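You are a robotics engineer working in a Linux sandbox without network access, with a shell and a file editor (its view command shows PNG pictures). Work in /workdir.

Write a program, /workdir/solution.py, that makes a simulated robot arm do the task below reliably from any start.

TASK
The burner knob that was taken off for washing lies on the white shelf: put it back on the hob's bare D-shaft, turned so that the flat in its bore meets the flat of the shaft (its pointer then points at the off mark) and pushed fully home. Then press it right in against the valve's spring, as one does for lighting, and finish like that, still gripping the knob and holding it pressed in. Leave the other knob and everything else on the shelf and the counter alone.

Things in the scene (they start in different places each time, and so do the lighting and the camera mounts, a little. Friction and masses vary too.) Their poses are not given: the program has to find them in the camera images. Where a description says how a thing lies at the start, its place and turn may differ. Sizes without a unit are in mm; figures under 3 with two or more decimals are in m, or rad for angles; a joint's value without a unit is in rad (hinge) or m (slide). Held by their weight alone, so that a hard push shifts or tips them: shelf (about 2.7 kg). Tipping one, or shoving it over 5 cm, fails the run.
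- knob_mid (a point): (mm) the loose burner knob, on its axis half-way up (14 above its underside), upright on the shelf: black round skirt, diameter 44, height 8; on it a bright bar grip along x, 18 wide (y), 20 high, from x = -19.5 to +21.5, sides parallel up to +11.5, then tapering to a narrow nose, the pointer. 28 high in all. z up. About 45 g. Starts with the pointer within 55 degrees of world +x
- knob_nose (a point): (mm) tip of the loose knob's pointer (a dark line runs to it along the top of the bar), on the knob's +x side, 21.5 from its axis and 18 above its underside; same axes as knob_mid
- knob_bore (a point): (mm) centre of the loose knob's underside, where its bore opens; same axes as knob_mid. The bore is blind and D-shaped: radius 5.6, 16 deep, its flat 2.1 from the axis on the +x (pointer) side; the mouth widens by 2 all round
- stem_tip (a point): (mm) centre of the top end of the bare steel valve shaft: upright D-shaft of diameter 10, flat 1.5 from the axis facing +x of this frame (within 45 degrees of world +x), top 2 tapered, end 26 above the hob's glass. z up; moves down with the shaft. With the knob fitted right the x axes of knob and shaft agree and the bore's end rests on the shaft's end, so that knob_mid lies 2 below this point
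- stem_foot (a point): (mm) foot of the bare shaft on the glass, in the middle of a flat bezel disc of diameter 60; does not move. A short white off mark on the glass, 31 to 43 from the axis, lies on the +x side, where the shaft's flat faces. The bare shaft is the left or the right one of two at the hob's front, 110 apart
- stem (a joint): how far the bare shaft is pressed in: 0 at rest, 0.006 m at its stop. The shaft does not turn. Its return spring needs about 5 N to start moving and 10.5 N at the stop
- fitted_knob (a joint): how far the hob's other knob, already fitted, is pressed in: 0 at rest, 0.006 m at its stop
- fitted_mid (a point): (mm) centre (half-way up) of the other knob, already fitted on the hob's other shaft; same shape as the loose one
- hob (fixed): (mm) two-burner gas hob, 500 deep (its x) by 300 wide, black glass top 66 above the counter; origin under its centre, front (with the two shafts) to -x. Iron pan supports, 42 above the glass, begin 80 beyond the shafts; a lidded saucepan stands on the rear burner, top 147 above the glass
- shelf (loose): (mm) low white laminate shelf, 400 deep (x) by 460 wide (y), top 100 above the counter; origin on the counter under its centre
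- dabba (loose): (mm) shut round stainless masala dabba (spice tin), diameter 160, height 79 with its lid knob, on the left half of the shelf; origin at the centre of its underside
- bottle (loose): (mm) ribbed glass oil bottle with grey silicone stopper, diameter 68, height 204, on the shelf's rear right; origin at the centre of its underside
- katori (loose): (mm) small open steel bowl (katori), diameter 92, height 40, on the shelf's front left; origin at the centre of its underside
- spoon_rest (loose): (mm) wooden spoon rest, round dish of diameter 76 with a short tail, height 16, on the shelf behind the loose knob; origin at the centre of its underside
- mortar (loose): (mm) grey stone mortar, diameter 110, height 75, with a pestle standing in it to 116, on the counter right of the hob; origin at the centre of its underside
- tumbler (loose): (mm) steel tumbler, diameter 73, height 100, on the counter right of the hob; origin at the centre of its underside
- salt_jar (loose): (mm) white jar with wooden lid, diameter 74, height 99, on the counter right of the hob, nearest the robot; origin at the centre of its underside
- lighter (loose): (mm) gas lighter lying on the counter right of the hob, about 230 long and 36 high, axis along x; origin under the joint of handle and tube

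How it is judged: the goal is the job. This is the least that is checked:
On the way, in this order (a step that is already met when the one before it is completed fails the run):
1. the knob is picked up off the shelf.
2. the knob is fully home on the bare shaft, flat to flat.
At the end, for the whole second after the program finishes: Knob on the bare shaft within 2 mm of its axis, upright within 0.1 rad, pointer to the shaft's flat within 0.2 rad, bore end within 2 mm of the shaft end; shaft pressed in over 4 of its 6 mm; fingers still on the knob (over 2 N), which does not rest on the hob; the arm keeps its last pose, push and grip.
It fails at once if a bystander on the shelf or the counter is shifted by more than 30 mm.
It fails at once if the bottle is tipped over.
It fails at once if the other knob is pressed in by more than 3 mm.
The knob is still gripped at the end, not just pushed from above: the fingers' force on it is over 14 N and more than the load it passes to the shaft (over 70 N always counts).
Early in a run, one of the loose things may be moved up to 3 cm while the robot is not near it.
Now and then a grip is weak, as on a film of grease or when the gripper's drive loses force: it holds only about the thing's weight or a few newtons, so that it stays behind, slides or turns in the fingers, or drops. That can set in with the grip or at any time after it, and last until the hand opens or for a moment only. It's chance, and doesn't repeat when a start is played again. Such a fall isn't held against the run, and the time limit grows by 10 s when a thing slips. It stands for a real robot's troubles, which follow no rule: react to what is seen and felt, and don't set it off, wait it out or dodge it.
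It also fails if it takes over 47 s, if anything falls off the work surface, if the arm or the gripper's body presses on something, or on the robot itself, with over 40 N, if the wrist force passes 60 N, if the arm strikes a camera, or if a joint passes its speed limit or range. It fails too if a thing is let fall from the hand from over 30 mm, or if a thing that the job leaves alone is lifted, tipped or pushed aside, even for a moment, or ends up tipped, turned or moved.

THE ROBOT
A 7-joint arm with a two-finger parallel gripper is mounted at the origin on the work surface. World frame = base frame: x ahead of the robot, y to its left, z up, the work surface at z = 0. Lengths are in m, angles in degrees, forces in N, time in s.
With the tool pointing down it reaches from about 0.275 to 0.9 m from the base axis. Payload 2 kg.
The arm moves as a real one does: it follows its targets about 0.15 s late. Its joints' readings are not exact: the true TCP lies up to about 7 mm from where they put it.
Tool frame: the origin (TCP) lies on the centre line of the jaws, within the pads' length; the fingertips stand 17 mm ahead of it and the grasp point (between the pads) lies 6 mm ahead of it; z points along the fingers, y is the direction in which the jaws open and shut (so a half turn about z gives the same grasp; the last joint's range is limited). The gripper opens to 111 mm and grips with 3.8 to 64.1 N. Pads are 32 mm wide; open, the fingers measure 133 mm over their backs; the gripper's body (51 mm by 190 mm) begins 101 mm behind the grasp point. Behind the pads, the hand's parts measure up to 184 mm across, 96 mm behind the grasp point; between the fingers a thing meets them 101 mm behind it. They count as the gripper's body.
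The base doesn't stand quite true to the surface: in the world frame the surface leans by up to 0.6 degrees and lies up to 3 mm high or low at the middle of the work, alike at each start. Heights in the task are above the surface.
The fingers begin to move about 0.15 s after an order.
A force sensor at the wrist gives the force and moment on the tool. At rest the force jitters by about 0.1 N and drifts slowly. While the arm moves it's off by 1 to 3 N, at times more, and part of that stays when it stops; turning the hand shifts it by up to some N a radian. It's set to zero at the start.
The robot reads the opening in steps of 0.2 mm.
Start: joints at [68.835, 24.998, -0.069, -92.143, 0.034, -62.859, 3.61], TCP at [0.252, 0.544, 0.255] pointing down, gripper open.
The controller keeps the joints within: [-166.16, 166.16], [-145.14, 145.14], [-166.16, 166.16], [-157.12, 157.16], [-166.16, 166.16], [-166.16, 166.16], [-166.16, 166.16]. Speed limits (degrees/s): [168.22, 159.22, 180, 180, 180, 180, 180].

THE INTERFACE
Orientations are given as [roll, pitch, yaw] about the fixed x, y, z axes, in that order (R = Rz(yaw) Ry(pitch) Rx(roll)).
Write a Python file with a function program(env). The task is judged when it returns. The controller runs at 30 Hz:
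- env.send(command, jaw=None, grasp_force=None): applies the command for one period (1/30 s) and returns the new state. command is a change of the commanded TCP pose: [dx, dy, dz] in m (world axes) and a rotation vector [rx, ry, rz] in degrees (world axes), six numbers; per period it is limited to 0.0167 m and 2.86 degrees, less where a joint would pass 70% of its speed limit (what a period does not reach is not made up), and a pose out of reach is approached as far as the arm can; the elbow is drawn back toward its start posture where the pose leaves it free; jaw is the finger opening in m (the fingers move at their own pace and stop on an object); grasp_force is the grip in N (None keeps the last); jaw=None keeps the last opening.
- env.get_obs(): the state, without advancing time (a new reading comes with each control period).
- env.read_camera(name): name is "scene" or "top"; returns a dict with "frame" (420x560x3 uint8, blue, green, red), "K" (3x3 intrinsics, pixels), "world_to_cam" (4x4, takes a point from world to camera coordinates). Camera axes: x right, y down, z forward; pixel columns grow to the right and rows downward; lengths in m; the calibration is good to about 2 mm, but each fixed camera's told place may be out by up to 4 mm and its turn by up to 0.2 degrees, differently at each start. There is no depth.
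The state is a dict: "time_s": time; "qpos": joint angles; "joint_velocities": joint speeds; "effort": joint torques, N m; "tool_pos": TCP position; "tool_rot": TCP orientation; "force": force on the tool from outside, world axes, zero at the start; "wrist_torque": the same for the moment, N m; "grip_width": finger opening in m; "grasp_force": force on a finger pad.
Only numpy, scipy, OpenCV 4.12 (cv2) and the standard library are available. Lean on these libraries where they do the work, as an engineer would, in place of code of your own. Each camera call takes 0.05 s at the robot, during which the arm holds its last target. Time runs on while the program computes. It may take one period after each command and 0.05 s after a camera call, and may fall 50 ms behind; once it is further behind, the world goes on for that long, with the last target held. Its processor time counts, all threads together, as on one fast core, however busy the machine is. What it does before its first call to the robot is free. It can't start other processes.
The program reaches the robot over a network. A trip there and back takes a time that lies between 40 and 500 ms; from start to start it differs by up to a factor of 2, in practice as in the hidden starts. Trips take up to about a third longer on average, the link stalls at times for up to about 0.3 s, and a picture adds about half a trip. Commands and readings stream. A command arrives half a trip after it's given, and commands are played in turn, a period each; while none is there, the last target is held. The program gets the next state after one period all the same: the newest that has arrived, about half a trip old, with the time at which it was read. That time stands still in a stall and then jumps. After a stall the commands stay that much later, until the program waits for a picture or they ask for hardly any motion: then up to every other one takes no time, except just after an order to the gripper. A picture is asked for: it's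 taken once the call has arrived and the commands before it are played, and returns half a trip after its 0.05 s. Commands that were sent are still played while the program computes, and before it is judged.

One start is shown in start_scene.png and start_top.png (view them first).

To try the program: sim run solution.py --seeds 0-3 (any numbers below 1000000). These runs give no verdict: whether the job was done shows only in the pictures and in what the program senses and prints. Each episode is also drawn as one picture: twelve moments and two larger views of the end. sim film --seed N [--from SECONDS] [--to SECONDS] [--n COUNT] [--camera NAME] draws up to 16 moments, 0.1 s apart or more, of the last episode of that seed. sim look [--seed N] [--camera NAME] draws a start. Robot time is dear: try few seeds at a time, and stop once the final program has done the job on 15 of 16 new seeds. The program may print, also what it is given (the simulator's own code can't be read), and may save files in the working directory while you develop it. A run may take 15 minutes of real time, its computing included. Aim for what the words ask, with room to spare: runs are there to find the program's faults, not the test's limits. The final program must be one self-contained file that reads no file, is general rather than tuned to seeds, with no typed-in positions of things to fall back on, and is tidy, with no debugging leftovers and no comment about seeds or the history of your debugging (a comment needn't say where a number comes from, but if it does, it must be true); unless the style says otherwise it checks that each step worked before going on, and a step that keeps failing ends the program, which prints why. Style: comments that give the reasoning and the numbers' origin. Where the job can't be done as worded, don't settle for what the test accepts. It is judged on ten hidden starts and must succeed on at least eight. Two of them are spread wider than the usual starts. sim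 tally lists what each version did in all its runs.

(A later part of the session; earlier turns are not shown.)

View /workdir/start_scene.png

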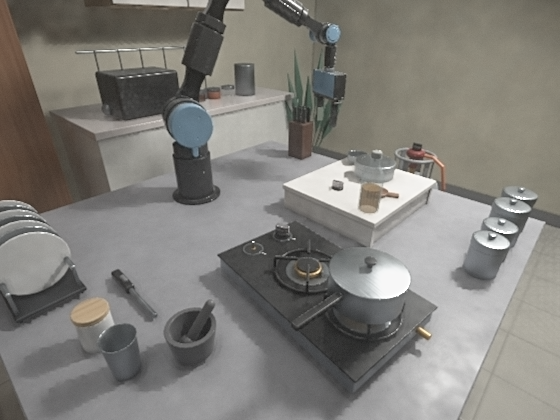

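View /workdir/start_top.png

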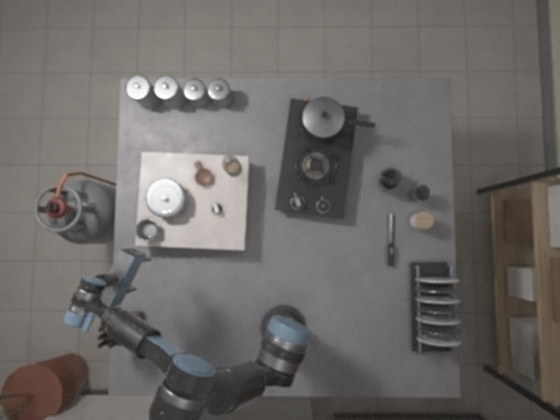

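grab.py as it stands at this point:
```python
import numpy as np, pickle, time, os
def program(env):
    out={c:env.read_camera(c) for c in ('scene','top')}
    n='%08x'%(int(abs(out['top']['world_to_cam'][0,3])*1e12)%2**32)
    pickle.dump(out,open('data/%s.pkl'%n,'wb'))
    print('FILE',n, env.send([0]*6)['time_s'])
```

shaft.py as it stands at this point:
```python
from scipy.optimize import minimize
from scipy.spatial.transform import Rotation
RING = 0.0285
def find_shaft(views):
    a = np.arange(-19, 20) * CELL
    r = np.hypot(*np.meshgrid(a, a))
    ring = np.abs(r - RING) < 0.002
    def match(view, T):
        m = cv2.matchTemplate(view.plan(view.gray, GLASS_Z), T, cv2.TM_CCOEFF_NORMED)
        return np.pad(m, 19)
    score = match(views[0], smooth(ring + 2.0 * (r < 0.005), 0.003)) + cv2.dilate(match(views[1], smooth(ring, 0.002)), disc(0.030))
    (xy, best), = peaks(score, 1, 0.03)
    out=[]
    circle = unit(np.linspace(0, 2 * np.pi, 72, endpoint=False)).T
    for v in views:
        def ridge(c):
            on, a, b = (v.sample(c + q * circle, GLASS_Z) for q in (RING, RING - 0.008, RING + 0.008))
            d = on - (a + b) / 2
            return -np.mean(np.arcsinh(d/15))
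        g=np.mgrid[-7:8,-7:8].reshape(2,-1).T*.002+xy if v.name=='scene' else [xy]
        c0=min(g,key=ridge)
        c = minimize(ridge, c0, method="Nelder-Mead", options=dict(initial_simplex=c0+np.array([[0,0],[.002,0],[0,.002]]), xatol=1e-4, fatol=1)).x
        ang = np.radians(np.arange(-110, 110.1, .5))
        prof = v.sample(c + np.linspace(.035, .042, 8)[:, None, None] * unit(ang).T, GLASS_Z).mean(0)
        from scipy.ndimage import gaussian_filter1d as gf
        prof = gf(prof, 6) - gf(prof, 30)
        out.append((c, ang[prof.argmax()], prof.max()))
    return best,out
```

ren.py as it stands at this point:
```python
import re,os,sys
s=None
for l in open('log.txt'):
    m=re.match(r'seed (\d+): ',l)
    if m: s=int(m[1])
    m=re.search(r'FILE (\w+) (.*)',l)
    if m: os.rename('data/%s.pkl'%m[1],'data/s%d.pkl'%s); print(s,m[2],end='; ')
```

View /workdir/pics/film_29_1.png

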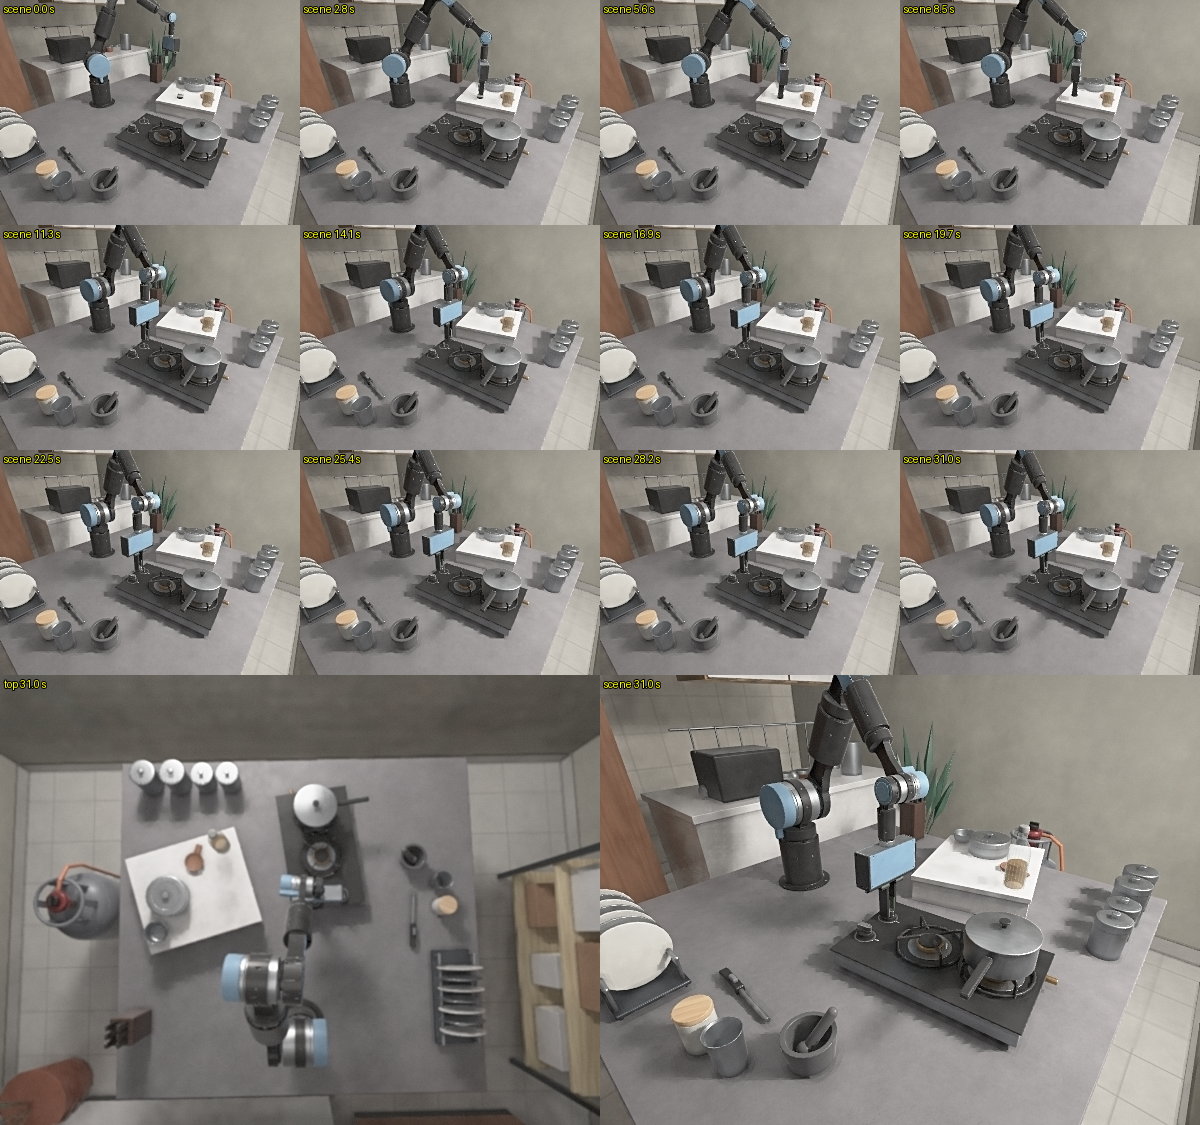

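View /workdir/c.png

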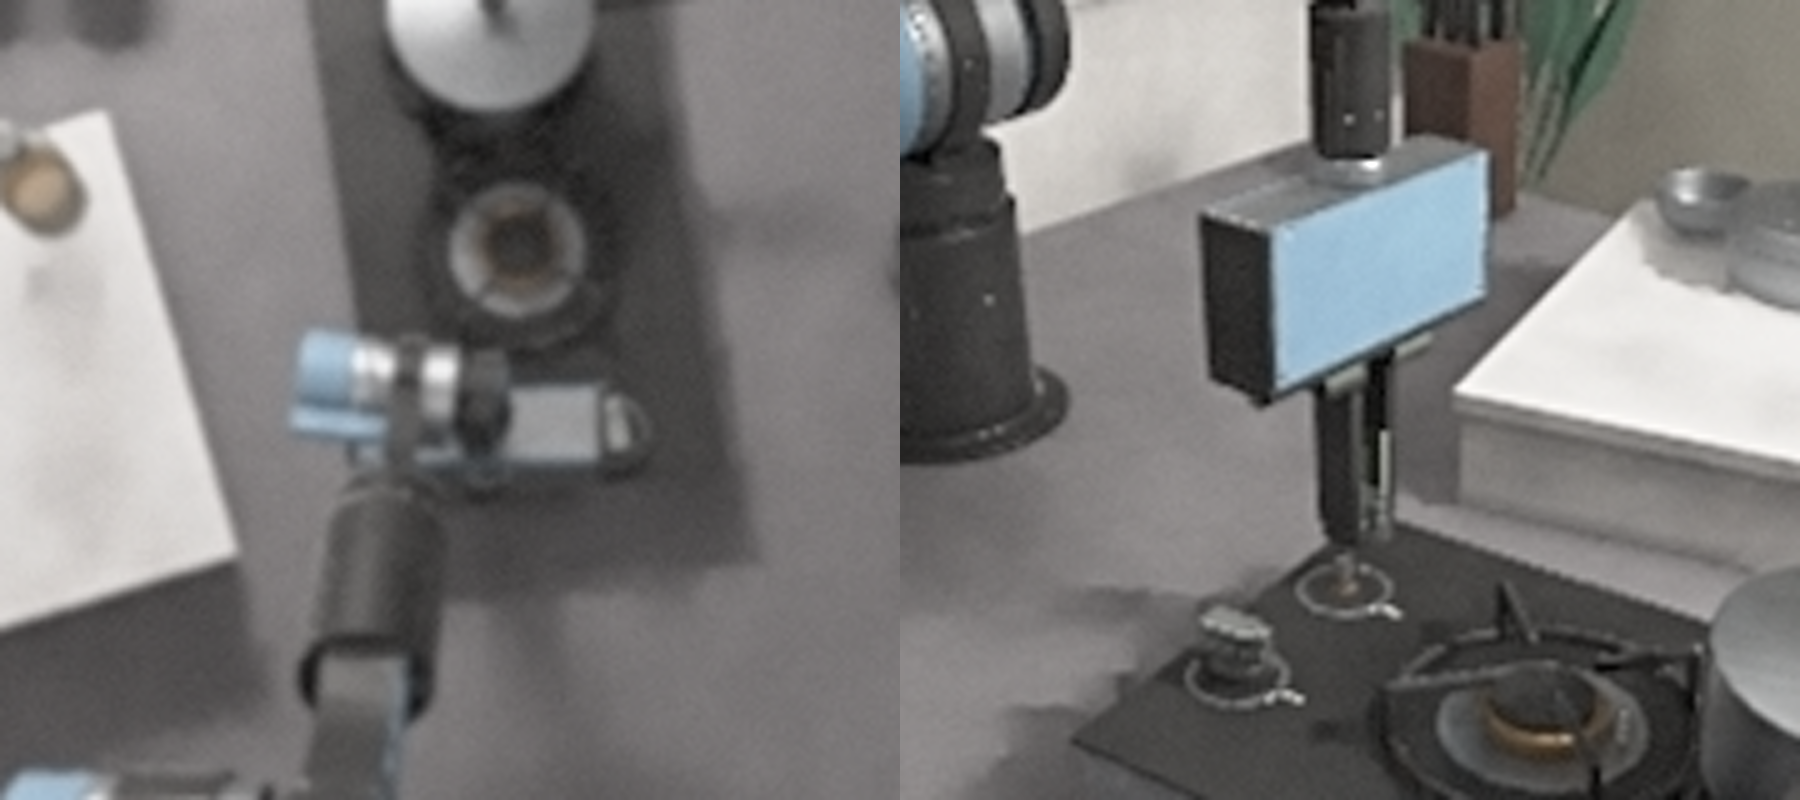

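```bash
cd /workdir; sim run grab.py --seeds 24-71 > log.txt; python3 ren.py
cat > part1.py <<'E'
"""Put the loose burner knob back on the hob's bare D-shaft and hold it pressed in.

The cameras (3 to 4 mm a pixel, several mm of calibration error) and the arm
(TCP off by up to 7 mm) are good enough to pick the knob up, but the bore has
only 0.6 mm of play. So the pictures give rough places and the two directions,
and the rest is found by touch, with the held knob itself as the probe: its
round skirt feels for three sides of the shaft, its underside for the top. That
cancels the errors of camera, arm and grasp alike.

Units are m, rad, N and s. Sizes come from the task's description unless a
comment says otherwise.
"""
from collections import deque, namedtuple

import cv2
import numpy as np
from scipy.ndimage import gaussian_filter1d, map_coordinates
from scipy.optimize import least_squares, minimize

cv2.setNumThreads(1)  # the processor time of all threads is charged

SHELF_Z, SHELF_SIZE = 0.100, (0.400, 0.460)
GLASS_Z, HOB_SIZE = 0.066, (0.500, 0.300)
SKIRT_R, SKIRT_H, KNOB_H, BAR_W = 0.022, 0.008, 0.028, 0.018
SHAFT_R, SHAFT_H, BORE_DEPTH, VALVE_TRAVEL = 0.005, 0.026, 0.016, 0.006
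BOTTLE_R = 0.034
FINGERTIP = 0.017  # ahead of the TCP
BODY_HALF = np.array([0.0255, 0.095])  # the gripper's body, along tool x and y

Knob = namedtuple("Knob", "xy z yaw")  # z is the height of what it stands on
Shaft = namedtuple("Shaft", "xy yaw")


class Failed(Exception):
    """A step did not work; the text says why."""


def unit(angle):
    return np.stack([np.cos(angle), np.sin(angle)], axis=-1)


def turn(angle):
    return np.array([unit(angle), unit(angle + np.pi / 2)]).T


def wrap(angle):
    return (angle + np.pi) % (2 * np.pi) - np.pi


def at_height(xy, z):
    xy = np.asarray(xy)
    return np.concatenate([xy, np.full(xy.shape[:-1] + (1,), z)], axis=-1)


# --------------------------------------------------------------------- vision

# Pictures are searched as plans: resampled onto a level plane at a known
# height, where things have their true size. The plan covers the counter ahead
# of the robot; rows run along x and columns along y.
CELL = 0.0025
PLAN_ORIGIN, PLAN_SHAPE = np.array([0.15, -0.50]), (400, 512)
PLAN_XY = PLAN_ORIGIN + CELL * np.moveaxis(np.indices(PLAN_SHAPE), 0, -1)


class View:
    """One picture with its camera's calibration."""

    def __init__(self, name, shot):
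        self.name = name
        self.bgr = shot["frame"]
        self.gray = np.float32(cv2.cvtColor(self.bgr, cv2.COLOR_BGR2GRAY))
        self.matrix = shot["K"] @ shot["world_to_cam"][:3]
        self.eye = np.linalg.inv(shot["world_to_cam"])[:3, 3]

    def project(self, points):
        h = np.asarray(points) @ self.matrix[:, :3].T + self.matrix[:, 3]
        return h[..., :2] / h[..., 2:]

    def plan(self, z, image=None):
        x0, y0 = PLAN_ORIGIN
        cell_to_world = np.array([[0, CELL, x0], [CELL, 0, y0], [0, 0, z], [0, 0, 1]])
        return cv2.warpPerspective(
            self.gray if image is None else image, self.matrix @ cell_to_world,
            PLAN_SHAPE[::-1], flags=cv2.INTER_LINEAR | cv2.WARP_INVERSE_MAP,
            borderMode=cv2.BORDER_REPLICATE)

    def sample(self, xy, z):
        uv = self.project(at_height(xy, z))
        return map_coordinates(self.gray, [uv[..., 1], uv[..., 0]], order=1, mode="nearest")


def smooth(plan, sigma):
    return cv2.GaussianBlur(np.float32(plan), (0, 0), sigma / CELL)


def disc(diameter):
    n = int(diameter / CELL) | 1
    return cv2.getStructuringElement(cv2.MORPH_ELLIPSE, (n, n))


def peaks(score, count=1):
    """The places and values of a plan's highest maxima, over a knob's width apart."""
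    score, found = np.float32(score).copy(), []
    for _ in range(count):
        low, high, _, (col, row) = cv2.minMaxLoc(score)
        found.append((PLAN_XY[row, col], high))
        cv2.circle(score, (col, row), int(2 * SKIRT_R / CELL), low, -1)
    return found


class Slab:
    """The top of the shelf (brighter than the counter, sign +1) or of the hob (darker, -1)."""

    def __init__(self, top, z, size, sign):
        self.z, self.half = z, np.array(size) / 2
        # A band just inside the outline is compared with one just outside, on a
        # plan of a quarter of the resolution, for every place and turn.
        step, band = 4, 0.02
        plan = sign * np.log(smooth(top.plan(z), CELL * step / 2)[::step, ::step] + 10)
        n = int((np.linalg.norm(self.half) + band) / (CELL * step))
        grid = np.moveaxis(np.mgrid[-n:n + 1, -n:n + 1], 0, -1) * CELL * step
        best = -np.inf
        for yaw in np.radians(np.arange(-45, 46, 2.5)):
            depth = np.min(self.half - np.abs(grid @ turn(yaw)), axis=-1) / band
            kernel = np.where(np.abs(depth) < 1, np.sin(np.pi * depth), 0)
            kernel -= np.abs(kernel) * kernel.sum() / np.abs(kernel).sum()
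            _, score, _, (col, row) = cv2.minMaxLoc(cv2.filter2D(plan, -1, np.float32(kernel)))
            if score > best:
                best, self.xy, self.yaw = score, PLAN_XY[row * step, col * step], yaw

    def local(self, xy):
        return (xy - self.xy) @ turn(self.yaw)

    def inside(self, xy):
        """How far points lie inside the outline; negative outside it."""
        room = self.half - np.abs(self.local(xy))
        return np.minimum(room[..., 0], room[..., 1])


def find_bottle(top, shelf):
    """The bottle is told by its oil, the yellow patch at the shelf's rear right."""
    blue, green, red = cv2.split(np.float32(top.plan(SHELF_Z + 0.05, top.bgr)))
    # Green must stand as far above blue as red does above green, which rules out
    # the reddish wood of the spoon rest.
    yellow = smooth((green - blue) - 0.7 * np.abs(red - green), 0.012)
    x, y = np.moveaxis(shelf.local(PLAN_XY), -1, 0)
    return peaks(np.where((x > 0) & (y < 0) & (shelf.inside(PLAN_XY) > 0), yellow, -99))[0][0]


RING_R = 0.0285  # middle of the bright rim of the 60 mm bezel


def find_shaft(views, hob):
    """The bare shaft: a bright rim, empty but for a dot, with the off mark outside it."""
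    top, scene = views
    n = 15
    radius = np.hypot(*np.mgrid[-n:n + 1, -n:n + 1]) * CELL
    rim = np.abs(radius - RING_R) < 0.002

    def match(view, template):
        return np.pad(cv2.matchTemplate(view.plan(GLASS_Z), template, cv2.TM_CCOEFF_NORMED), n)

    # The two cameras disagree by up to some 15 mm; the dilation allows for it.
    score = (match(top, smooth(rim + 2.0 * (radius < SHAFT_R), 0.003))
             + cv2.dilate(match(scene, smooth(rim, 0.002)), disc(0.035)))
    (rough, quality), = peaks(np.where(hob.inside(PLAN_XY) > 0, score, 0))
    if quality < 1.0:  # in trial pictures the bare shaft scored over 1.15, all else under 1
        raise Failed("the bare shaft is not to be seen")

    circle = unit(np.linspace(0, 2 * np.pi, 72, endpoint=False))
    angles = np.radians(np.arange(-90, 90.1, 0.5))
    centres, marks = [], []
    for view, reach in zip(views, (1, 8)):
        def dimness(xy):
            on, inner, outer = (view.sample(xy + (RING_R + d) * circle, GLASS_Z)
                                for d in (0, -0.008, 0.008))
            return -np.mean(np.arcsinh((on - (inner + outer) / 2) / 15))  # tames glints

        grid = np.mgrid[-reach:reach + 1, -reach:reach + 1].reshape(2, -1).T
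        start = min(rough + CELL * grid, key=dimness)
        simplex = start + CELL * np.array([[0, 0], [1, 0], [0, 1]])
        xy = minimize(dimness, start, method="Nelder-Mead",
                      options=dict(initial_simplex=simplex, xatol=1e-4, fatol=1)).x
        rays = xy + np.linspace(0.035, 0.042, 8)[:, None, None] * unit(angles)
        profile = view.sample(rays, GLASS_Z).mean(axis=0)
        centres.append(xy)
        marks.append(gaussian_filter1d(profile, 6) - gaussian_filter1d(profile, 30))

    # Either camera can lose the mark in glare, so their evidence is added up.
    # It is about 2.5 times as strong in the sharper scene picture.
    mark = marks[0] + marks[1] / 2.5
    if mark.max() < 8:
        raise Failed("the off mark is not to be seen")
    return Shaft(blend(*centres), angles[mark.argmax()])


def blend(top_xy, scene_xy):
    """One place from two cameras. The slanting view turns errors of height into errors of place."""
    return 0.7 * top_xy + 0.3 * scene_xy


class KnobPatch:
    """The pixels around a supposed knob, and how well a drawing of the knob explains them.

    The knob is a dozen pixels wide, and its metal bar may look bright or dark.
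    So only the geometry is drawn (ground, shadow, skirt, the bar's faces), and
    each region's grey is fitted to the picture.
    """

    SIZE, FINE = 23, 4  # pixels a side; drawing cells a pixel
    BLUR = {"top": 1.0, "scene": 0.55}  # in pixels, judged from the pictures
    BAR = np.array([[-19.5, -9], [11.5, -9], [21.5, -2], [21.5, 2], [11.5, 9], [-19.5, 9]]) / 1000
    SKIRT = SKIRT_R * unit(np.linspace(0, 2 * np.pi, 20, endpoint=False))
    GROUND, SHADOW, SKIRT_SIDE, SKIRT_TOP, BAR_TOP, BAR_SIDE = range(6)
    REGIONS = BAR_SIDE + len(BAR)

    def __init__(self, view, xy, z):
        self.view, self.z, n = view, z, self.SIZE
        centre = np.round(view.project([*xy, z + KNOB_H / 2]))
        self.corner = centre - n // 2
        self.pixels = cv2.getRectSubPix(view.gray, (n, n), tuple(centre)).ravel()
        coarse = np.arange(n * self.FINE) // self.FINE
        self.bins = (coarse[:, None] * n + coarse) * self.REGIONS
        self.slope = np.mgrid[-1:1:n * 1j, -1:1:n * 1j].reshape(2, -1).T  # uneven light
        self.weight = np.clip(2.6 * (1.05 - np.hypot(*self.slope.T)), 0, 1)
        # The greys are drawn toward usual values, the black skirt's most firmly.
        ground = np.median(self.pixels)
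        self.usual = np.array([ground, 0.75 * ground, 35, 65, 160] + [120] * 6 + [0, 0])
        self.firmness = np.array([0.01, 0.5, 1, 1, 0.2] + [0.2] * 6 + [0.1, 0.1])
        bare = np.c_[np.ones(n * n), self.slope] * self.weight[:, None]
        self.bare_cost = np.linalg.lstsq(bare, self.pixels * self.weight, rcond=None)[1].sum()

    def draw(self, xy, yaw, shadow):
        """Each region's share of each pixel. `shadow` is the shadow's reach per unit height."""
        labels = np.full(self.bins.shape, self.GROUND, np.uint8)

        def fill(region, *outlines):
            points = np.vstack([at_height(outline, self.z + h) for outline, h in outlines])
            cells = (self.view.project(points) - self.corner + 0.5) * self.FINE - 0.5
            hull = cv2.convexHull(np.int32(np.round(cells * 16)))
            cv2.fillConvexPoly(labels, hull, region, shift=4)

        skirt, bar = self.SKIRT + xy, self.BAR @ turn(yaw).T + xy
        fill(self.SHADOW, (skirt, 0), (skirt + shadow * SKIRT_H, 0))
        fill(self.SHADOW, (bar, 0), (bar + shadow * KNOB_H, 0))
        fill(self.SKIRT_SIDE, (skirt, 0), (skirt, SKIRT_H))
        fill(self.SKIRT_TOP, (skirt, SKIRT_H))
        for k, edge in enumerate(zip(np.roll(bar, 1, axis=0), bar)):
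            along, to_eye = edge[1] - edge[0], self.view.eye[:2] - edge[0]
            if along[1] * to_eye[0] > along[0] * to_eye[1]:  # the face looks at the camera
                fill(self.BAR_SIDE + k, (edge, SKIRT_H), (edge, KNOB_H))
        fill(self.BAR_TOP, (bar, KNOB_H))
        n = self.SIZE
        share = np.bincount((self.bins + labels).ravel(), minlength=n * n * self.REGIONS)
        share = share.reshape(n, n, -1) / self.FINE ** 2
        return cv2.GaussianBlur(share, (0, 0), self.BLUR[self.view.name]).reshape(n * n, -1)

    def residual(self, xy, yaw, shadow):
        share = self.draw(xy, yaw, shadow)
        model = np.vstack([np.c_[share, share[:, :1] * self.slope] * self.weight[:, None],
                           np.diag(self.firmness)])
        seen = np.r_[self.pixels * self.weight, self.firmness * self.usual]
        return model @ np.linalg.solve(model.T @ model, model.T @ seen) - seen


class KnobFit:
    """Fits the knob's drawing to both pictures, from a rough place on a surface at height z.

    The unknowns: a place for each camera (they disagree a little), the yaw and
    the shadow's reach, in steps that each move the drawing by a fraction of a pixel.
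    """

    STEP = np.array([0.001] * 4 + [0.06] + [0.1] * 2)
    TRUST = (1.0, 0.35)  # the scene picture has glints and clutter that are not drawn
    MOVES = ([0, 1, 4, 5, 6], [2, 3, 4, 5, 6])  # the unknowns that each picture depends on

    def __init__(self, views, xy, z):
        self.xy, self.z = xy, z
        self.patches = [KnobPatch(view, xy, z) for view in views]

    def part(self, k, q):
        x, y, yaw, *shadow = (q * self.STEP)[self.MOVES[k]]
        return self.TRUST[k] * self.patches[k].residual(self.xy + [x, y], yaw, np.array(shadow))

    def solve(self, start, rounds):
        ties = np.array([[2, 0, -2, 0, 0, 0, 0], [0, 2, 0, -2, 0, 0, 0],
                         [0, 0, 0, 0, 0, 0.5, 0], [0, 0, 0, 0, 0, 0, 0.5]])

        def residual(q):
            return np.r_[self.part(0, q), self.part(1, q), ties @ q]

        def jacobian(q):  # in long steps, as the drawing changes by whole cells
            blocks = []
            for k, moves in enumerate(self.MOVES):
                base = self.part(k, q)
                blocks.append(np.zeros((len(base), len(q))))
                for i in moves:
                    blocks[k][:, i] = self.part(k, q + np.eye(len(q))[i]) - base
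            return np.vstack(blocks + [ties])

        return least_squares(residual, start, jacobian, max_nfev=rounds, ftol=0.005)

    def rough(self):
        """The best start on a coarse grid of yaws and shadows, with the yaw known but for half a turn."""
        def cost(q):
            return np.sum(self.part(0, q) ** 2)

        starts = []
        for yaw in np.radians([-68, -23, 23, 68]):
            grid = [np.r_[0, 0, 0, 0, yaw, unit(a)] / self.STEP for a in np.arange(6) * np.pi / 3]
            starts.append(min(grid, key=cost))
        return min((self.solve(q, 5) for q in starts), key=lambda fit: fit.cost)

    def explained(self, q):
        """For each picture, the share of the patch's contrast that the drawing accounts for."""
        return [1 - np.sum((self.part(k, q) / self.TRUST[k]) ** 2) / patch.bare_cost
                for k, patch in enumerate(self.patches)]


def dark_spots(views, shelf):
    """Scores the places on the shelf that are dark and knob-sized in both pictures."""
    top, scene = views
    on_shelf = shelf.inside(PLAN_XY) > 0.008
    scores = []
    for view, z in ((top, SHELF_Z + SKIRT_H), (scene, SHELF_Z + SKIRT_H / 2)):
        plan = view.plan(z)
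        plan = np.where(on_shelf, plan, np.median(plan[on_shelf]))
        # Closing wipes out whatever is narrower than the disc, and no more.
        ground = cv2.morphologyEx(plan, cv2.MORPH_CLOSE, disc(0.055))
        scores.append(smooth(1 - plan / (ground + 1), 0.010))
    blue, _, red = cv2.split(np.float32(top.plan(SHELF_Z, top.bgr)))
    colourless = smooth(red - blue, 0.010) < 25
    return scores[0] * cv2.dilate(scores[1], disc(0.040)) * colourless
E
cat > t4.py <<'E'
from part1 import *
import pickle,time,sys
im=[];R={}
for s in range(72):
    d=pickle.load(open('data/s%d.pkl'%s,'rb'))
    V=[View(c,d[c]) for c in ('top','scene')]
    t0=time.process_time()
    sh=Slab(V[0],SHELF_Z,SHELF_SIZE,1);hb=Slab(V[0],GLASS_Z,HOB_SIZE,-1);b=find_bottle(V[0],sh)
    t1=time.process_time()
    try: S=find_shaft(V,hb)
    except Failed as e: print(e); S=Shaft(np.zeros(2),0)
    t2=time.process_time()
    pk=peaks(dark_spots(V,sh),3)
    t3=time.process_time()
    out=[]
    for xy,v in pk:
        F=KnobFit(V,xy,.1); f=F.rough(); out.append((round(v,3),np.round(F.explained(f.x),2).tolist(),round(np.degrees(f.x[4]*.06))))
    print(s,'sh',round(np.degrees(sh.yaw)),'b',sh.local(b).round(2),'S',hb.local(S.xy).round(3),round(np.degrees(S.yaw)),out,np.diff([t0,t1,t2,t3,time.process_time()]).round(2))
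    a=V[0].plan(.1,V[0].bgr).copy(); px=lambda p:tuple(((p-PLAN_ORIGIN)/CELL).round().astype(int)[::-1].tolist())
    for o in (sh,hb):
        c=[px(o.xy+turn(o.yaw)@(o.half*q)) for q in ([1,1],[1,-1],[-1,-1],[-1,1])]; cv2.polylines(a,[np.array(c)],True,(0,255,0))
    cv2.circle(a,px(b),14,(255,0,0),2);cv2.circle(a,px(pk[0][0]),14,(0,0,255),2);cv2.line(a,px(S.xy),px(S.xy+.08*unit(S.yaw)),(0,255,255),2)
    a=cv2.resize(a[::-1,::-1][80:,:470],None,fx=.5,fy=.5,interpolation=3);cv2.putText(a,str(s),(2,14),0,.5,(0,255,255));im.append(a)
cv2.imwrite('c.png',np.vstack([np.hstack(im[i:i+8]) for i in range(0,72,8)]))
E
OMP_NUM_THREADS=1 python3 t4.py
```

View /workdir/c.png

```text
24 0.4167; 25 0.35; 26 0.4; 27 0.375; 28 0.2833; 29 0.4083; 30 0.4167; 31 0.325; 32 0.3583; 33 0.3833; 34 0.3333; 35 0.375; 36 0.4333; 37 0.2917; 38 0.4333; 39 0.4417; 40 0.3167; 41 0.3917; 42 0.2833; 43 0.3; 44 0.3833; 45 0.325; 46 0.3667; 47 0.3667; 48 0.3333; 49 0.3083; 50 0.3583; 51 0.3833; 52 0.4; 53 0.4667; 54 0.3667; 55 0.325; 56 0.2917; 57 0.4083; 58 0.3667; 59 0.3583; 60 0.3583; 61 0.3083; 62 0.525; 63 0.3917; 64 0.35; 65 0.3833; 66 0.375; 67 0.4; 68 0.3083; 69 0.35; 70 0.3583; 71 0.3417; 0 sh -20 b [ 0.13 -0.15] S [-0.205  0.048] 7 [(0.226, [0.81, 0.67], -53), (0.132, [0.63, 0.66], -17), (0.117, [0.78, 0.23], -43)] [0.41 0.04 0.03 0.35]
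1 sh 15 b [ 0.14 -0.16] S [-0.199  0.051] 0 [(0.212, [0.95, 0.88], 35), (0.083, [0.46, 0.36], 38), (0.06, [0.72, 0.05], -15)] [0.43 0.04 0.03 0.34]
2 sh 7 b [ 0.14 -0.16] S [-0.202  0.052] -37 [(0.326, [0.84, 0.73], 21), (0.144, [0.76, 0.59], 76), (0.088, [0.73, 0.48], 60)] [0.41 0.04 0.03 0.35]
3 sh -22 b [ 0.13 -0.17] S [-0.206  0.058] -22 [(0.22, [0.85, 0.71], -81), (0.15, [0.7, 0.3], 64), (0.13, [0.8, 0.24], 70)] [0.41 0.04 0.03 0.33]
4 sh 15 b [ 0.14 -0.16] S [-0.203  0.054] -30 [(0.224, [0.66, 0.73], 46), (0.193, [0.83, 0.14], -37), (0.098, [0.77, 0.14], -85)] [0.41 0.04 0.03 0.36]
5 sh 12 b [ 0.14 -0.17] S [-0.203 -0.046] -35 [(0.232, [0.74, 0.8], 12), (0.115, [0.9, 0.15], 81), (0.105, [0.74, 0.49], -62)] [0.41 0.04 0.03 0.34]
6 sh -5 b [ 0.13 -0.17] S [-0.202 -0.051] -15 [(0.126, [0.83, 0.65], -8), (0.107, [0.79, 0.62], -52), (0.076, [0.69, 0.31], 13)] [0.41 0.04 0.03 0.34]
7 sh -5 b [ 0.13 -0.16] S [-0.205  0.053] 17 [(0.241, [0.83, 0.72], -25), (0.117, [0.81, -0.09], 32), (0.101, [0.82, 0.26], -5)] [0.41 0.04 0.03 0.34]
8 sh -2 b [ 0.12 -0.17] S [-0.209 -0.05 ] -5 [(0.181, [0.74, 0.82], 60), (0.12, [0.83, 0.46], 79), (0.09, [0.83, 0.17], -93)] [0.4  0.04 0.03 0.35]
9 sh 10 b [ 0.14 -0.16] S [-0.203 -0.055] 32 [(0.249, [0.79, 0.64], 62), (0.081, [0.83, 0.11], 83), (0.068, [0.71, 0.32], 3)] [0.41 0.04 0.03 0.36]
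10 sh -15 b [ 0.13 -0.18] S [-0.207  0.06 ] 17 [(0.219, [0.79, 0.16], 32), (0.192, [0.82, 0.47], -65), (0.123, [0.76, 0.36], 6)] [0.41 0.04 0.03 0.35]
11 sh 12 b [ 0.13 -0.17] S [-0.2   -0.048] -34 [(0.185, [0.62, 0.38], -1), (0.109, [0.73, 0.47], 94), (0.087, [0.58, 0.29], 42)] [0.41 0.04 0.03 0.33]
12 sh 15 b [ 0.14 -0.16] S [-0.204  0.062] -32 [(0.177, [0.71, 0.45], 2), (0.069, [0.76, 0.4], -18), (0.061, [0.53, 0.15], -80)] [0.41 0.04 0.03 0.32]
13 sh -7 b [ 0.14 -0.17] S [-0.208  0.065] -40 [(0.243, [0.83, 0.64], -7), (0.141, [0.83, 0.45], -35), (0.108, [0.71, 0.56], -71)] [0.41 0.04 0.03 0.35]
14 sh 15 b [ 0.13 -0.17] S [-0.202 -0.051] 20 [(0.127, [0.69, 0.68], 16), (0.104, [0.88, -0.02], 65), (0.086, [0.82, 0.44], 29)] [0.41 0.04 0.03 0.35]
15 sh -5 b [ 0.14 -0.16] S [-0.063 -0.09 ] -20 [(0.194, [0.73, 0.69], 7), (0.095, [0.74, 0.55], -24), (0.061, [0.77, 0.13], 9)] [0.41 0.04 0.03 0.34]
16 sh -20 b [ 0.13 -0.15] S [-0.202  0.059] 20 [(0.196, [0.56, 0.46], -1), (0.107, [0.79, 0.61], 80), (0.086, [0.7, 0.21], 16)] [0.41 0.04 0.03 0.35]
17 sh -15 b [ 0.13 -0.17] S [-0.2   -0.061] 3 [(0.178, [0.83, 0.27], 70), (0.165, [0.87, 0.85], -53), (0.164, [0.82, 0.48], -11)] [0.41 0.04 0.03 0.34]
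18 sh 10 b [ 0.12 -0.17] S [-0.201 -0.059] -2 [(0.288, [0.86, 0.47], -1), (0.073, [0.73, 0.08], 23), (0.062, [0.85, 0.08], 96)] [0.41 0.04 0.03 0.35]
19 sh 28 b [ 0.14 -0.17] S [-0.209 -0.052] -6 [(0.254, [0.8, 0.67], 15), (0.133, [0.72, 0.24], 96), (0.118, [0.75, 0.3], 12)] [0.41 0.04 0.03 0.35]
20 sh 2 b [ 0.12 -0.18] S [-0.205 -0.041] 34 [(0.3, [0.84, 0.6], -28), (0.161, [0.85, 0.59], 88), (0.142, [0.78, 0.59], 53)] [0.41 0.04 0.03 0.35]
21 sh 12 b [ 0.13 -0.15] S [-0.211 -0.053] -34 [(0.249, [0.86, 0.73], -23), (0.118, [0.74, 0.53], 44), (0.059, [0.79, 0.16], -46)] [0.41 0.04 0.04 0.34]
22 sh 5 b [ 0.13 -0.15] S [-0.207 -0.049] 25 [(0.156, [0.76, 0.28], 43), (0.147, [0.93, 0.76], -8), (0.134, [0.8, 0.33], -66)] [0.41 0.04 0.03 0.33]
23 sh -7 b [ 0.12 -0.16] S [-0.211  0.055] -27 [(0.172, [0.53, 0.29], -52), (0.122, [0.85, 0.11], 62), (0.106, [0.75, 0.37], 69)] [0.41 0.04 0.03 0.34]
24 sh -10 b [ 0.13 -0.16] S [-0.198  0.061] -29 [(0.285, [0.74, 0.9], 14), (0.192, [0.81, 0.28], 20), (0.125, [0.61, 0.42], 66)] [0.4  0.04 0.03 0.35]
25 sh 18 b [ 0.14 -0.16] S [-0.195  0.055] 16 [(0.235, [0.84, 0.56], 4), (0.07, [0.75, 0.64], 26), (0.061, [0.84, 0.02], -27)] [0.41 0.04 0.03 0.34]
26 sh -2 b [ 0.12 -0.16] S [-0.198 -0.057] -20 [(0.251, [0.86, 0.51], -37), (0.153, [0.83, 0.66], 82), (0.096, [0.72, 0.55], -20)] [0.41 0.04 0.03 0.34]
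27 sh -18 b [ 0.13 -0.17] S [-0.198  0.056] -24 [(0.276, [0.94, 0.71], -18), (0.122, [0.75, 0.37], 74), (0.075, [0.8, 0.24], -7)] [0.4  0.04 0.03 0.35]
28 sh -18 b [ 0.06 -0.18] S [-0.044  0.008] 22 [(0.245, [0.88, 0.59], -47), (0.141, [0.74, 0.34], 2), (0.106, [0.85, 0.56], 21)] [0.43 0.04 0.03 0.34]
29 sh -22 b [ 0.14 -0.16] S [-0.201  0.048] -14 [(0.26, [0.75, 0.79], 40), (0.13, [0.89, 0.55], 58), (0.064, [0.74, -0.12], 2)] [0.4  0.04 0.03 0.34]
30 sh -7 b [ 0.12 -0.15] S [-0.196 -0.046] -26 [(0.218, [0.8, 0.3], -31), (0.107, [0.73, 0.46], -28), (0.066, [0.82, 0.09], 76)] [0.4  0.04 0.03 0.35]
31 sh 18 b [ 0.15 -0.16] S [-0.211  0.048] -24 [(0.179, [0.67, 0.77], -81), (0.111, [0.83, 0.49], 8), (0.065, [0.74, 0.49], 37)] [0.4  0.04 0.03 0.33]
32 sh 10 b [ 0.15 -0.17] S [-0.204 -0.053] 6 [(0.289, [0.82, 0.92], 7), (0.096, [0.78, 0.39], 37), (0.08, [0.81, 0.63], 70)] [0.4  0.04 0.03 0.38]
33 sh 28 b [ 0.   -0.16] S [-0.203  0.057] -2 [(0.236, [0.84, 0.82], 7), (0.121, [0.82, 0.06], -25), (0.058, [0.21, 0.21], -7)] [0.41 0.04 0.04 0.35]
34 sh 25 b [ 0.13 -0.17] S [-0.205 -0.056] 30 [(0.103, [0.81, 0.16], -61), (0.093, [0.82, 0.62], 11), (0.057, [0.75, 0.23], 66)] [0.4  0.04 0.03 0.34]
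the bare shaft is not to be seen
35 sh -18 b [ 0.13 -0.15] S [-0.552 -0.111] 0 [(0.158, [0.82, 0.68], -1), (0.14, [0.86, 0.7], -7), (0.112, [0.78, 0.15], 13)] [0.45 0.01 0.03 0.35]
36 sh 2 b [ 0.12 -0.17] S [-0.041  0.013] 23 [(0.257, [0.56, 0.48], -67), (0.119, [0.64, 0.63], -4), (0.089, [0.74, 0.2], -76)] [0.4  0.04 0.03 0.34]
37 sh -2 b [ 0.12 -0.17] S [-0.206  0.048] -27 [(0.141, [0.78, 0.78], 24), (0.135, [0.88, 0.15], -85), (0.107, [0.6, 0.5], 66)] [0.4  0.04 0.03 0.33]
38 sh 5 b [ 0.14 -0.16] S [-0.203 -0.05 ] 0 [(0.257, [0.83, 0.8], -2), (0.074, [0.87, -0.11], 83), (0.067, [0.52, 0.45], 72)] [0.41 0.04 0.03 0.35]
39 sh 10 b [ 0.14 -0.17] S [-0.204 -0.053] -22 [(0.156, [0.6, 0.8], 62), (0.088, [0.67, 0.09], 59), (0.08, [0.81, 0.62], 52)] [0.4  0.04 0.03 0.34]
40 sh -5 b [ 0.13 -0.17] S [-0.2   -0.054] -20 [(0.194, [0.74, 0.49], -31), (0.19, [0.8, 0.47], 58), (0.135, [0.85, 0.62], -20)] [0.41 0.04 0.03 0.35]
41 sh 15 b [ 0.15 -0.  ] S [-0.204 -0.055] 11 [(0.186, [0.81, 0.4], -26), (0.119, [0.75, 0.54], -8), (0.116, [0.61, 0.55], 43)] [0.41 0.04 0.03 0.34]
42 sh -22 b [ 0.12 -0.17] S [-0.202  0.058] 22 [(0.23, [0.79, 0.6], 11), (0.146, [0.84, 0.59], 30), (0.093, [0.85, 0.33], 83)] [0.4  0.04 0.03 0.35]
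43 sh 7 b [ 0.12 -0.18] S [-0.206  0.052] -11 [(0.248, [0.83, 0.73], 12), (0.118, [0.77, 0.59], 0), (0.105, [0.81, 0.04], -26)] [0.4  0.04 0.03 0.35]
44 sh -7 b [ 0.13 -0.15] S [-0.204  0.057] -4 [(0.242, [0.86, 0.75], -73), (0.164, [0.87, 0.68], 38), (0.134, [0.81, 0.43], -62)] [0.4  0.04 0.03 0.33]
45 sh -20 b [ 0.13 -0.17] S [-0.208 -0.05 ] 10 [(0.198, [0.71, 0.73], -61), (0.088, [0.61, 0.51], -40), (0.081, [0.69, 0.33], 46)] [0.4  0.04 0.03 0.34]
46 sh 18 b [ 0.13 -0.17] S [-0.202  0.055] 20 [(0.248, [0.8, 0.55], 12), (0.116, [0.64, 0.3], 46), (0.087, [0.81, 0.1], -26)] [0.4  0.04 0.03 0.34]
47 sh 5 b [ 0.14 -0.16] S [-0.032  0.023] 17 [(0.221, [0.83, 0.79], 18), (0.154, [0.77, 0.24], 69), (0.111, [0.7, 0.52], 6)] [0.4  0.04 0.03 0.34]
48 sh 22 b [ 0.14 -0.15] S [-0.21  -0.053] 4 [(0.296, [0.86, 0.76], -28), (0.135, [0.82, 0.12], -38), (0.074, [0.77, 0.52], -35)] [0.4  0.03 0.03 0.32]
49 sh -25 b [ 0.14 -0.15] S [-0.196  0.064] 37 [(0.277, [0.87, 0.61], 7), (0.122, [0.78, 0.63], 75), (0.117, [0.62, 0.34], 72)] [0.4  0.04 0.03 0.35]
50 sh -2 b [ 0.13 -0.16] S [-0.203  0.062] 10 [(0.287, [0.84, 0.58], -28), (0.169, [0.7, 0.13], 31), (0.128, [0.77, 0.56], -18)] [0.4  0.04 0.03 0.34]
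51 sh 7 b [ 0.13 -0.17] S [-0.201 -0.054] 10 [(0.164, [0.8, 0.6], -2), (0.129, [0.69, 0.62], 26), (0.119, [0.86, 0.13], -80)] [0.4  0.04 0.03 0.35]
52 sh 12 b [ 0.12 -0.16] S [-0.205  0.062] -42 [(0.294, [0.85, 0.55], -22), (0.152, [0.76, 0.58], 27), (0.122, [0.65, 0.07], -19)] [0.41 0.04 0.03 0.34]
53 sh 2 b [ 0.14 -0.17] S [-0.205 -0.051] 20 [(0.25, [0.73, 0.37], -28), (0.131, [0.79, 0.57], 28), (0.114, [0.8, 0.27], 33)] [0.4  0.04 0.03 0.34]
54 sh 22 b [ 0.14 -0.15] S [-0.209 -0.045] -24 [(0.199, [0.61, 0.71], 48), (0.15, [0.67, 0.26], -40), (0.122, [0.65, 0.22], -55)] [0.4  0.04 0.03 0.36]
55 sh -7 b [ 0.14 -0.17] S [-0.205 -0.051] 25 [(0.272, [0.68, 0.71], 20), (0.13, [0.83, 0.46], -17), (0.079, [0.75, 0.11], 51)] [0.41 0.04 0.03 0.34]
56 sh 20 b [ 0.14 -0.16] S [-0.205  0.051] -7 [(0.294, [0.8, 0.41], 15), (0.115, [0.84, -0.03], -35), (0.081, [0.68, 0.37], -40)] [0.4  0.04 0.03 0.34]
57 sh 2 b [ 0.14 -0.18] S [-0.199 -0.052] 12 [(0.271, [0.76, 0.51], -63), (0.17, [0.89, 0.58], 25), (0.085, [0.82, 0.3], 55)] [0.39 0.04 0.03 0.34]
58 sh 28 b [ 0.15 -0.17] S [-0.2  -0.05] -30 [(0.202, [0.72, 0.74], 7), (0.091, [0.64, 0.07], 6), (0.074, [0.84, 0.47], 34)] [0.4  0.04 0.03 0.34]
59 sh -5 b [ 0.13 -0.17] S [-0.21 -0.05] 29 [(0.328, [0.86, 0.75], -38), (0.144, [0.82, 0.23], 49), (0.134, [0.74, 0.6], -70)] [0.39 0.04 0.04 0.35]
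60 sh -5 b [ 0.14 -0.15] S [-0.207  0.055] 40 [(0.16, [0.79, 0.78], -3), (0.106, [0.73, 0.07], 29), (0.088, [0.78, 0.36], -39)] [0.42 0.04 0.03 0.35]
61 sh 12 b [ 0.15 -0.17] S [-0.205 -0.057] 34 [(0.122, [0.74, 0.7], 61), (0.079, [0.79, 0.43], 58), (0.062, [0.48, 0.19], 65)] [0.4  0.04 0.03 0.34]
62 sh 10 b [ 0.13 -0.16] S [-0.201 -0.053] 21 [(0.377, [0.81, 0.68], 47), (0.127, [0.64, 0.11], 58), (0.126, [0.81, 0.44], 88)] [0.4  0.04 0.03 0.35]
63 sh 28 b [ 0.12 -0.15] S [-0.2    0.069] -12 [(0.243, [0.66, 0.34], -25), (0.115, [0.8, 0.16], -66), (0.075, [0.83, 0.44], 28)] [0.4  0.04 0.03 0.34]
64 sh 15 b [ 0.12 -0.16] S [-0.207 -0.053] 5 [(0.177, [0.62, 0.45], 22), (0.091, [0.92, -0.07], -20), (0.08, [0.81, 0.58], -8)] [0.4  0.04 0.03 0.35]
65 sh 28 b [ 0.14 -0.16] S [-0.21  -0.055] -36 [(0.183, [0.91, 0.79], 0), (0.09, [0.84, 0.46], 23), (0.087, [0.85, 0.27], -40)] [0.41 0.04 0.03 0.36]
66 sh -2 b [ 0.14 -0.16] S [-0.047 -0.117] -4 [(0.234, [0.84, 0.37], -15), (0.101, [0.65, 0.59], -12), (0.069, [0.83, 0.43], -46)] [0.4  0.04 0.03 0.36]
the off mark is not to be seen
67 sh 10 b [ 0.13 -0.16] S [-0.728  0.168] 0 [(0.212, [0.79, 0.92], 39), (0.112, [0.86, 0.4], 18), (0.088, [0.75, 0.31], 46)] [0.41 0.04 0.03 0.36]
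68 sh 7 b [ 0.12 -0.17] S [-0.211  0.06 ] 4 [(0.201, [0.81, 0.77], -6), (0.088, [0.68, 0.59], -6), (0.061, [0.77, 0.44], -41)] [0.41 0.04 0.03 0.35]
69 sh 18 b [ 0.13 -0.16] S [-0.2    0.065] -2 [(0.227, [0.76, 0.37], -1), (0.072, [0.83, 0.51], -81), (0.054, [0.68, 0.34], -65)] [0.41 0.04 0.03 0.36]
70 sh -5 b [ 0.14 -0.17] S [-0.204  0.06 ] -27 [(0.166, [0.77, 0.5], -18), (0.119, [0.7, 0.44], -13), (0.089, [0.66, 0.12], 68)] [0.41 0.04 0.03 0.35]
71 sh -5 b [ 0.13 -0.17] S [-0.199 -0.055] -19 [(0.201, [0.81, 0.49], -7), (0.15, [0.78, 0.71], -19), (0.117, [0.82, 0.47], -53)] [0.41 0.04 0.04 0.39]
```

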